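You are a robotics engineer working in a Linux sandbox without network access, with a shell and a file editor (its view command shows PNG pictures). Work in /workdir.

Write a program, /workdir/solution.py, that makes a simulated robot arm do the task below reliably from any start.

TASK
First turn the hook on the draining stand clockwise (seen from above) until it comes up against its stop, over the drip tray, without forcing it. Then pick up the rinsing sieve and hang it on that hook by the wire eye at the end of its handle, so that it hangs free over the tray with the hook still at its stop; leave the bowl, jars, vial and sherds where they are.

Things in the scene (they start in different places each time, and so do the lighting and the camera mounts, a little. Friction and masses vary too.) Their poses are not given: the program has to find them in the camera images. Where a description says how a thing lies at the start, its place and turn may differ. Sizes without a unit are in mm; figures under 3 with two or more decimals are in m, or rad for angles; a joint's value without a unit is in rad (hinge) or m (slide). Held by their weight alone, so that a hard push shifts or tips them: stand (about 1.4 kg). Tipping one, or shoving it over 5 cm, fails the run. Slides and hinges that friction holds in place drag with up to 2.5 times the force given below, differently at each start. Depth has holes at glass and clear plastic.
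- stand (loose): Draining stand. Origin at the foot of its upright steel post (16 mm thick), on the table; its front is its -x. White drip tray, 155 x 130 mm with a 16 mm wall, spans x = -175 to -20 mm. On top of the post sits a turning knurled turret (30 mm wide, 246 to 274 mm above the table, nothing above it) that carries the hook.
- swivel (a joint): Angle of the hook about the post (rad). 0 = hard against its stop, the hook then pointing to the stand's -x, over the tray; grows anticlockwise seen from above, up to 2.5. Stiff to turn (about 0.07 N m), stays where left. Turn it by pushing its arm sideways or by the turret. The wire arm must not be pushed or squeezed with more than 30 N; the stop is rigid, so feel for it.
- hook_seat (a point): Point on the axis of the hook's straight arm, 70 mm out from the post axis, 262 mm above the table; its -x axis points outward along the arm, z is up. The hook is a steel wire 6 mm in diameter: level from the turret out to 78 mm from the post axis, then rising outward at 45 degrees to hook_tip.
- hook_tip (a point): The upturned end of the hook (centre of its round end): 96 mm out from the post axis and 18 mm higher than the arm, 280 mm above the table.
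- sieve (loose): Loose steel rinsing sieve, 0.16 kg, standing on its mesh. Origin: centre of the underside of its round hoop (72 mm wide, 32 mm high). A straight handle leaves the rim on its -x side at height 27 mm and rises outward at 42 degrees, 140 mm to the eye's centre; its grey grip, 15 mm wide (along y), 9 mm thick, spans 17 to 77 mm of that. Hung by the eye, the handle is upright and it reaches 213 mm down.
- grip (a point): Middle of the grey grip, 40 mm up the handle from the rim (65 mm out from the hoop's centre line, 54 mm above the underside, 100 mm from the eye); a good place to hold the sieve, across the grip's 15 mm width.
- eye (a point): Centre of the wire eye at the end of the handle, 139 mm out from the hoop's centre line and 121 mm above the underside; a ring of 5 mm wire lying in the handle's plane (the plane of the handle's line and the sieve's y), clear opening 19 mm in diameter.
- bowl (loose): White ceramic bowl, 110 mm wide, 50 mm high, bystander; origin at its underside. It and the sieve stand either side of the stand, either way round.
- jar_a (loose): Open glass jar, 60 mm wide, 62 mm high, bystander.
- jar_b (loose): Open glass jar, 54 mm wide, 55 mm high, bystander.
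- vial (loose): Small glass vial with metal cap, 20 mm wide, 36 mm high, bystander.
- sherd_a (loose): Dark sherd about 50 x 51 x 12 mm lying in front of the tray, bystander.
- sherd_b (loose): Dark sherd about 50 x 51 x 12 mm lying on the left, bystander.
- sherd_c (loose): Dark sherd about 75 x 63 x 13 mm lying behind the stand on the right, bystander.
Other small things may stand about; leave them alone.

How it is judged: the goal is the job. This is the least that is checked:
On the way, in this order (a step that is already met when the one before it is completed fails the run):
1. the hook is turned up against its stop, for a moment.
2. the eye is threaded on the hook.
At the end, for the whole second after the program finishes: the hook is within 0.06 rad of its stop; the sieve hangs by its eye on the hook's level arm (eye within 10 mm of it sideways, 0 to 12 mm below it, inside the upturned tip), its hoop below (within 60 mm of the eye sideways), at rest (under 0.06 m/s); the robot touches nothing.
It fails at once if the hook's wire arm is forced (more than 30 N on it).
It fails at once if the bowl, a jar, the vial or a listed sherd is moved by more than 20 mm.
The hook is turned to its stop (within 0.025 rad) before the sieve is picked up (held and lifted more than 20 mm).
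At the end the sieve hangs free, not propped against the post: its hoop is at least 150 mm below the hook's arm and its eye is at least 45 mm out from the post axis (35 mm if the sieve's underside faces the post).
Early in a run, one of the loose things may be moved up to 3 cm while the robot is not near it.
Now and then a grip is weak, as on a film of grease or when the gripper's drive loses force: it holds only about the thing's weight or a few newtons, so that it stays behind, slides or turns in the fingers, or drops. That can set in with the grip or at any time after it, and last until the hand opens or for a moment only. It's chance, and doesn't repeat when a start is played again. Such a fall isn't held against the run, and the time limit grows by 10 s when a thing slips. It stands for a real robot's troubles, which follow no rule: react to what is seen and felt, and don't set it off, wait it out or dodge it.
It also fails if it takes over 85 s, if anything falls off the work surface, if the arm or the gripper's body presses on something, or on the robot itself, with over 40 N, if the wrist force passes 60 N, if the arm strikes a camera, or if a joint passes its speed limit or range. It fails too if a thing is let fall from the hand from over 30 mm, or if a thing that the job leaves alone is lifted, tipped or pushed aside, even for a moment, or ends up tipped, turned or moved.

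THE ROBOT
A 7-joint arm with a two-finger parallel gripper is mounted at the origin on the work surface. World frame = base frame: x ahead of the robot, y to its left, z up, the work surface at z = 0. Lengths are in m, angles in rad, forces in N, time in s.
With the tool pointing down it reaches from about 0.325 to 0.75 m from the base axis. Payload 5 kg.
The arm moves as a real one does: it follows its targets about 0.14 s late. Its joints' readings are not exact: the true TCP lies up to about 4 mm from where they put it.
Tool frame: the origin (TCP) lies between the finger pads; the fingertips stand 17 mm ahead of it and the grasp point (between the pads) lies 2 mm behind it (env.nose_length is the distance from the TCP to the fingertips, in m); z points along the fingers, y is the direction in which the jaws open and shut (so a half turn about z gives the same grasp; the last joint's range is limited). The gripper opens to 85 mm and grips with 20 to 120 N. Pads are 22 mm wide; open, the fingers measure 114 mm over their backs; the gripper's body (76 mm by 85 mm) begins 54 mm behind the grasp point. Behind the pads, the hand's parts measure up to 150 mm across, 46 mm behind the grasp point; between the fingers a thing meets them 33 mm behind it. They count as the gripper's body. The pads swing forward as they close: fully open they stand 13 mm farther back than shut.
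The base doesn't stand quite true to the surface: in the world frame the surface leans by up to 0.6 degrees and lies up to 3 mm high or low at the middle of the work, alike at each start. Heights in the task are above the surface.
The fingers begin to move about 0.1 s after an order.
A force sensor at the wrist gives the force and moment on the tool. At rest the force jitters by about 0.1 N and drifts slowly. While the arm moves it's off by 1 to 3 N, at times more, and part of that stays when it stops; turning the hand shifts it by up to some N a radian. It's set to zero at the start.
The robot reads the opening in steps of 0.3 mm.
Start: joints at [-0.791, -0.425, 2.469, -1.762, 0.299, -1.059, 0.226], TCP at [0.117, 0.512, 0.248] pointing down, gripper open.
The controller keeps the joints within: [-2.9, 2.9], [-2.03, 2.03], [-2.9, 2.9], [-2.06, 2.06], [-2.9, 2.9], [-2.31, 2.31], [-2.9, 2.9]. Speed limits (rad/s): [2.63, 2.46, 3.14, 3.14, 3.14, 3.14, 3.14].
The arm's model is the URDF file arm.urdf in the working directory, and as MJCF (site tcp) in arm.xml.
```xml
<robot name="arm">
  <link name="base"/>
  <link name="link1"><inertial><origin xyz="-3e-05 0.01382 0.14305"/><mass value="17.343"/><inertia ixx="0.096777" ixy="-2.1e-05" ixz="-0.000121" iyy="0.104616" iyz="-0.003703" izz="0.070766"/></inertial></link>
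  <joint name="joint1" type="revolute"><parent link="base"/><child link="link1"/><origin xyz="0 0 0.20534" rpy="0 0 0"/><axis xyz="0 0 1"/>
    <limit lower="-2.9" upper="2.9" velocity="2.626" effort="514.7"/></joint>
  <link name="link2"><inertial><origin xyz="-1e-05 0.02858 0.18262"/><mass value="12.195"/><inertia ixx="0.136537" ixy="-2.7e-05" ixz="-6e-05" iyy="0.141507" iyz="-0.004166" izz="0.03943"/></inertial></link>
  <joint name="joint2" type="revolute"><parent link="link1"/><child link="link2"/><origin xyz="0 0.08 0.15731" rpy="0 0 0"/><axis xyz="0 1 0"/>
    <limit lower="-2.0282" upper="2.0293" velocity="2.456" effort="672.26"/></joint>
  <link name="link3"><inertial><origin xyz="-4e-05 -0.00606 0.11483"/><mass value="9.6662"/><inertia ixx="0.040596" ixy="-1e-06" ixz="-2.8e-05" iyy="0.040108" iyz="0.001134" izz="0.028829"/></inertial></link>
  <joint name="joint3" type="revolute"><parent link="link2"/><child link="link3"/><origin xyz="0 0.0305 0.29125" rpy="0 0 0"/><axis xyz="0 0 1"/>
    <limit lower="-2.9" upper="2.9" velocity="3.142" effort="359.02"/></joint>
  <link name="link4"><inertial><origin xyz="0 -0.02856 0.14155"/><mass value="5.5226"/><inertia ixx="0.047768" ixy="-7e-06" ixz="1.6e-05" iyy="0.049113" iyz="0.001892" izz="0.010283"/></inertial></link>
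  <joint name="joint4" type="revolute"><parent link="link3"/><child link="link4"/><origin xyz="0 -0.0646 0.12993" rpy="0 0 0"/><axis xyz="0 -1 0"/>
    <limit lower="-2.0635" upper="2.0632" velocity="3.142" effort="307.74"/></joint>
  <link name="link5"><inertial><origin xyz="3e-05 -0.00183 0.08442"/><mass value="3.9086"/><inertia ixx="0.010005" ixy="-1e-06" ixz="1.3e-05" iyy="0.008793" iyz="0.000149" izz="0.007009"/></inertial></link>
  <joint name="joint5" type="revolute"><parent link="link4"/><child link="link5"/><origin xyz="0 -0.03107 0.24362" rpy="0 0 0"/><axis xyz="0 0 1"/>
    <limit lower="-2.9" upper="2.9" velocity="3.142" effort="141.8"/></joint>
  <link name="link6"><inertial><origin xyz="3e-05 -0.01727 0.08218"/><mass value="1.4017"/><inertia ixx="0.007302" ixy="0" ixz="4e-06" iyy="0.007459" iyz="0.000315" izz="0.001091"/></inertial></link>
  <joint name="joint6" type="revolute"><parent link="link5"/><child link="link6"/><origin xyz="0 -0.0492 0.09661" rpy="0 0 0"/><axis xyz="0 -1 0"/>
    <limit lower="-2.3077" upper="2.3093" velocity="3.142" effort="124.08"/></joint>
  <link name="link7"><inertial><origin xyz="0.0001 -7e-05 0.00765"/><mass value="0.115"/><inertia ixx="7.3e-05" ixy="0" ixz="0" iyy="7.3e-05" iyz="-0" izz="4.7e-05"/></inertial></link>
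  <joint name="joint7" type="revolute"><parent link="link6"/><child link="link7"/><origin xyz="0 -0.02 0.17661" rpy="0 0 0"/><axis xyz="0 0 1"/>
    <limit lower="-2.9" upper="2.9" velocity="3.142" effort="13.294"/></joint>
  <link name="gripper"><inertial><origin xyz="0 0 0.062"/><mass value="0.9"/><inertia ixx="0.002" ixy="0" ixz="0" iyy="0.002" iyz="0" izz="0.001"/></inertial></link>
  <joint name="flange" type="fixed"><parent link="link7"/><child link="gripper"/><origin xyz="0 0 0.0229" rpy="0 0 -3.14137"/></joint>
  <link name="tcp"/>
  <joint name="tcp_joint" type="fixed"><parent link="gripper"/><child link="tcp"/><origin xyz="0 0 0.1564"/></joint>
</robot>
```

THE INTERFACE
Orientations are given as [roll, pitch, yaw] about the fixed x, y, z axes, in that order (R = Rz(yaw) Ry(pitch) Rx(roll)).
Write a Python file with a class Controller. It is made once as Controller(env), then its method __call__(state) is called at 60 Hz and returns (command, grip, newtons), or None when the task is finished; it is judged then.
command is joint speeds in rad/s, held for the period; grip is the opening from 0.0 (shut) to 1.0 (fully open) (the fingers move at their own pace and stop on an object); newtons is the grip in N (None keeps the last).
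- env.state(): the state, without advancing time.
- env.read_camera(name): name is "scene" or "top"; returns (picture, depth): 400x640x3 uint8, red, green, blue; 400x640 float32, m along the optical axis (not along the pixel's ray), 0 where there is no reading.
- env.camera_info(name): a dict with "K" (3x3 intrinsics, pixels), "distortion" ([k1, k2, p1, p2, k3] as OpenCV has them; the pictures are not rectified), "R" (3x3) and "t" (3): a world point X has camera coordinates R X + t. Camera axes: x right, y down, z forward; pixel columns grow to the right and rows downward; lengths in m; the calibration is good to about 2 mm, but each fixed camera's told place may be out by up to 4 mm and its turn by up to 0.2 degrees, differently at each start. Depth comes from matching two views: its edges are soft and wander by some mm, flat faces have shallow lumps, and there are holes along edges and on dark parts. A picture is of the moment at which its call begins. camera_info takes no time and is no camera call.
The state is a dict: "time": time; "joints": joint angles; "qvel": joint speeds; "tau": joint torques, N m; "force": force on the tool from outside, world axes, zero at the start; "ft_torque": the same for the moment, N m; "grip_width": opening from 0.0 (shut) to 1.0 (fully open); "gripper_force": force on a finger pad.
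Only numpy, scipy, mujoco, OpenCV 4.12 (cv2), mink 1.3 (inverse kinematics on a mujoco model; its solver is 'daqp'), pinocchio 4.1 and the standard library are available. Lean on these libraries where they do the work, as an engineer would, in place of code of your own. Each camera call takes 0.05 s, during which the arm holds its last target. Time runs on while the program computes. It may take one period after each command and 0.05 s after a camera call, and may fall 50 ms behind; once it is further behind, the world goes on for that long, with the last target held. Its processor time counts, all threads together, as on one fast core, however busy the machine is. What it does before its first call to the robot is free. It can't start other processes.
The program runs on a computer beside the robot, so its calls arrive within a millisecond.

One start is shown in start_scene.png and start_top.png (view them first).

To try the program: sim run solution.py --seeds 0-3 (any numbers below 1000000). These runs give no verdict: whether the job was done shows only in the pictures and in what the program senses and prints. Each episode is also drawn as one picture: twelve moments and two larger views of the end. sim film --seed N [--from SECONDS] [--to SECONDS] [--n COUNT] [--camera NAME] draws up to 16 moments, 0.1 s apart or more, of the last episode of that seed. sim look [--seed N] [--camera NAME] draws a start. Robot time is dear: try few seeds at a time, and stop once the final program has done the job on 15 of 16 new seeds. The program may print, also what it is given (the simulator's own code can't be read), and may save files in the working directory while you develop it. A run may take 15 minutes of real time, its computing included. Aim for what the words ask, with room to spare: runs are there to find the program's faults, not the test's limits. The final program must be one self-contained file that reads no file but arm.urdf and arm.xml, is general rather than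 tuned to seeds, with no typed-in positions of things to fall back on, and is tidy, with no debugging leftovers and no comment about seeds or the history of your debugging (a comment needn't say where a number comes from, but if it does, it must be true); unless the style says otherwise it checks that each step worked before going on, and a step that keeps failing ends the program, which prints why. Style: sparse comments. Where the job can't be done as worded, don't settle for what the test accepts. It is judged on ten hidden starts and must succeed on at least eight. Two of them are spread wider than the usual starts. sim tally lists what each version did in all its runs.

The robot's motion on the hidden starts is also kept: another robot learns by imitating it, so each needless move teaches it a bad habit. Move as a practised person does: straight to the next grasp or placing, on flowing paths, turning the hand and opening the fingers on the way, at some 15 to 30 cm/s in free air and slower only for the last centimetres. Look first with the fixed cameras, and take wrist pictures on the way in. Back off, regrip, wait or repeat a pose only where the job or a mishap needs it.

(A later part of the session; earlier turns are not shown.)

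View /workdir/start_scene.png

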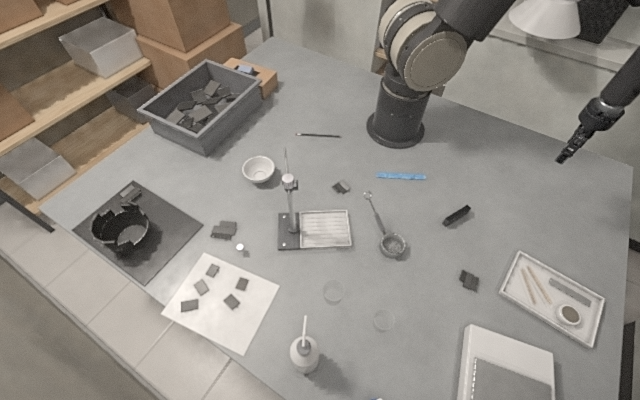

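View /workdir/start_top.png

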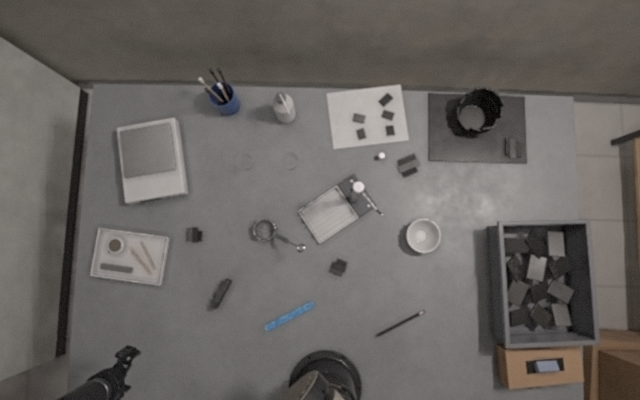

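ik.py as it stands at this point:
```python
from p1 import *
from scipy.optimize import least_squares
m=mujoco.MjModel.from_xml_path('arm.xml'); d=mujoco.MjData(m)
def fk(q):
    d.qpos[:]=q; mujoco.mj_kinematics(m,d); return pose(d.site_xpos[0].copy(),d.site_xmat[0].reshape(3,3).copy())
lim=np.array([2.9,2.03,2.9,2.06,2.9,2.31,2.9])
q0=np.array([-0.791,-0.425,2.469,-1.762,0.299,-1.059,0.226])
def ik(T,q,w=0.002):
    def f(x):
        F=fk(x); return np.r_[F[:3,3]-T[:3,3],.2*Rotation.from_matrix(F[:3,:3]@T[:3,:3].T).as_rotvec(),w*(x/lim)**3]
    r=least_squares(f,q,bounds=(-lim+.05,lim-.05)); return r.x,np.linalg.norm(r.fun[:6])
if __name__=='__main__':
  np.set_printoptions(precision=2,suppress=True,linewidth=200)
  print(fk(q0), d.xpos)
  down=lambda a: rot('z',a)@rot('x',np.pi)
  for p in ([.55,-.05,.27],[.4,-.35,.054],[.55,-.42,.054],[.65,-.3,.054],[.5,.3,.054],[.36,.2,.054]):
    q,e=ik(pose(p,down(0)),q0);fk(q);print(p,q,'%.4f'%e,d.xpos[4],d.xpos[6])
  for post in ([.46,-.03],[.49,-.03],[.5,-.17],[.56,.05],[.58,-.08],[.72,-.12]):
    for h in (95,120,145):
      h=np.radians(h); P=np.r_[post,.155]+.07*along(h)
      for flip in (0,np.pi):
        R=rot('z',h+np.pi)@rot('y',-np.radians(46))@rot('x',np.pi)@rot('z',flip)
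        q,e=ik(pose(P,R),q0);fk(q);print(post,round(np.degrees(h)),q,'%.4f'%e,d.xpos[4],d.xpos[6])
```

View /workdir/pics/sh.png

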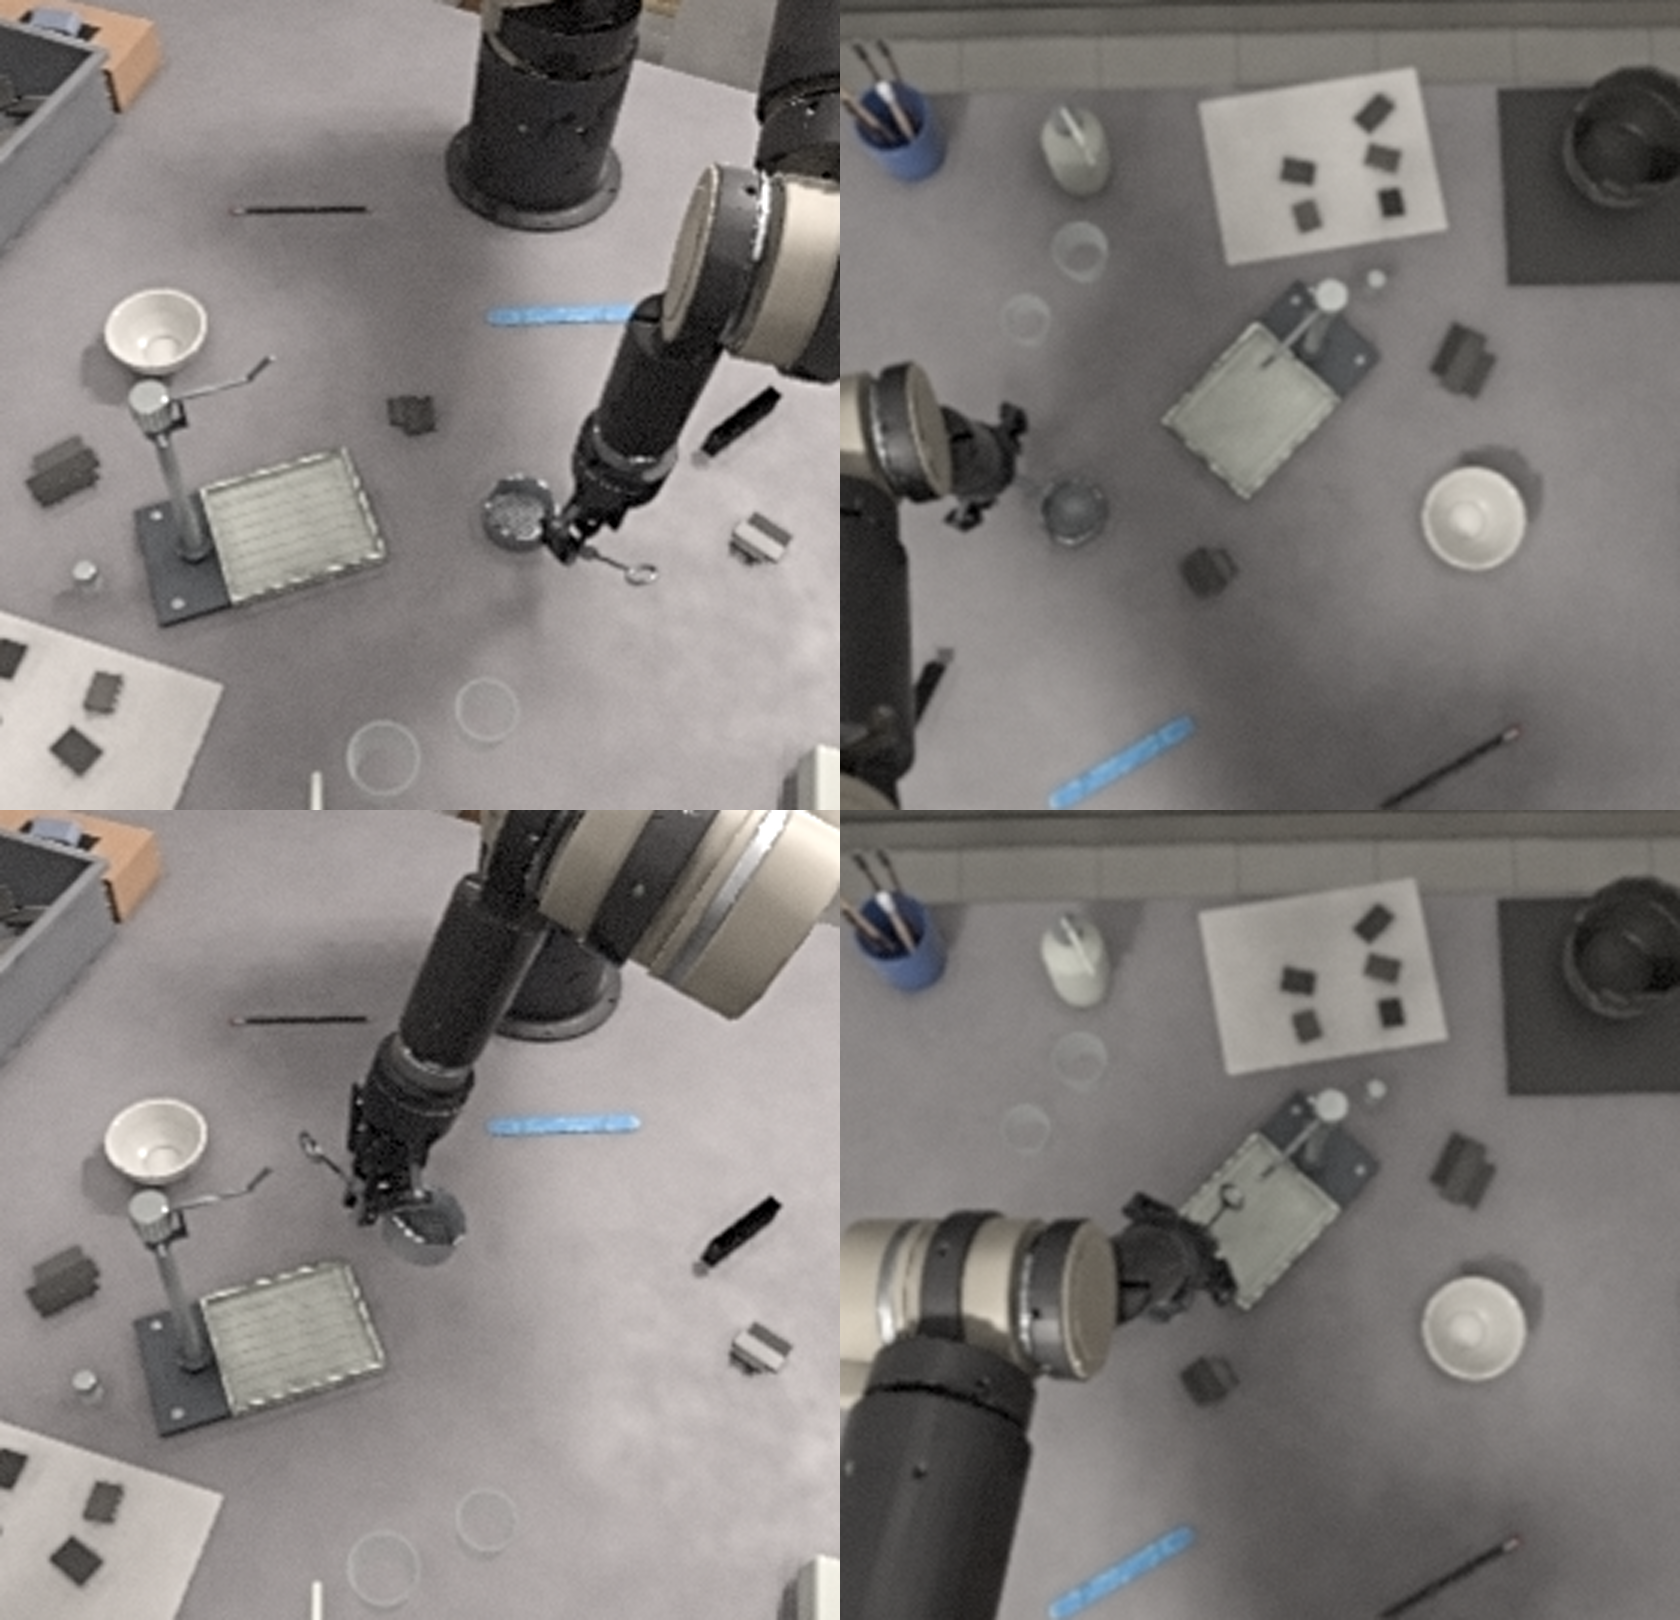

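```bash
cd /workdir; cat > g.py <<'E'
import pickle,sys,numpy as np
from ik import fk
np.set_printoptions(precision=3,suppress=True,linewidth=220)
L=pickle.load(open(f'logs/{sys.argv[1]}.p','rb'))
sk=lambda v:np.array([[0,-v[2],v[1]],[v[2],0,-v[0]],[-v[1],v[0],0]])
for a,b in ((0,5.6),(13.3,17)):
  S=[s for s in L['log'] if a<s['time']<b]
  R=[fk(s['joints'])[:3,:3] for s in S]; M=np.concatenate([s['ft_torque'] for s in S])
  for mode in ('none','tool','world'):
    A=np.vstack([np.hstack([sk([0,0,1.])@r]+({'none':[],'tool':[r],'world':[np.eye(3)]}[mode])) for r in R])
    x=np.linalg.lstsq(A,M,rcond=None)[0]; print(a,mode,x,(A@x-M).std())
E
python3 g.py L54266
cat > drop.py <<'E'
import mujoco,numpy as np
from scipy.spatial.transform import Rotation as Ro
c,s=np.cos(np.radians(42)),np.sin(np.radians(42))
H=lambda t:(-.035-t*c,0,.027+t*s)
g=''.join(f'<geom type="box" size=".001 .0095 .016" pos="{.035*np.cos(a)} {.035*np.sin(a)} .016" euler="0 0 {a}" mass="{.085/12}"/>' for a in np.arange(12)*np.pi/6)
g+='<geom type="cylinder" size=".035 .001" pos="0 0 .001" mass=".05"/>'
f=lambda p:' '.join(map(str,p))
g+=f'<geom type="capsule" size=".0025" fromto="{f(H(0))} {f(H(.128))}" mass=".01"/><geom type="capsule" size=".005" fromto="{f(H(.02))} {f(H(.075))}" mass=".01"/>'
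P=[np.array(H(.14+.012*np.cos(a)))+[0,.012*np.sin(a),0] for a in np.arange(13)*np.pi/6]
g+=''.join(f'<geom type="capsule" size=".0025" fromto="{f(a)} {f(b)}" mass=".0004"/>' for a,b in zip(P,P[1:]))
m=mujoco.MjModel.from_xml_string(f'<mujoco><compiler angle="radian"/><option timestep=".001"/><worldbody><geom type="plane" size="1 1 1"/><body><freejoint/>{g}</body></worldbody></mujoco>')
print(m.body_ipos[1]); rng=np.random.default_rng(0)
import collections
for mode in ('hang','any'):
  C=collections.Counter()
  for k in range(100):
    d=mujoco.MjData(m); R=Ro.random(random_state=k) if mode=='any' else Ro.from_rotvec([rng.normal()*.1,rng.uniform(0,1.1),0])
    d.qpos[:3]=0,0,rng.uniform(.05,.2) if mode=='hang' else .2; d.qpos[3:]=R.as_quat(scalar_first=True); d.qvel[:2]=rng.normal(size=2)*.2
    mujoco.mj_step(m,d,3000); M=d.xmat[1].reshape(3,3); C[tuple(np.round(np.abs(M[2])*[np.sign(M[2,0]),1,np.sign(M[2,2])],1)+0)]+=1
  print(mode,[(tuple(map(float,k)),v) for k,v in C.most_common(6)])
E
python3 drop.py
```

```text
0 none [0.015 0.009 0.713] 0.012073838965775626
0 tool [-0.065  0.048  0.686 -0.04  -0.082 -0.002] 0.011464349310758189
0 world [-0.005 -0.03   0.704 -0.002  0.045 -0.003] 0.010513018578089804
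13.3 none [-0.129 -0.004  1.174] 0.033534037879566554
13.3 tool [-0.093  0.29   1.182 -0.299  0.036 -0.009] 0.016405205682876033
13.3 world [-0.084 -0.052  0.793  0.075  0.017 -0.038] 0.025251101638988846
[-1.37421765e-02  1.59017449e-19  2.04964731e-02]
hang [((0.0, 0.0, 1.0), 97), ((0.7, 0.0, 0.7), 3)]
any [((0.0, 0.0, 1.0), 52), ((-0.5, 0.0, -0.9), 16), ((0.2, 1.0, 0.0), 10), ((0.5, 0.8, 0.4), 7), ((0.7, 0.4, 0.6), 6), ((-1.0, 0.0, 0.0), 4)]
```

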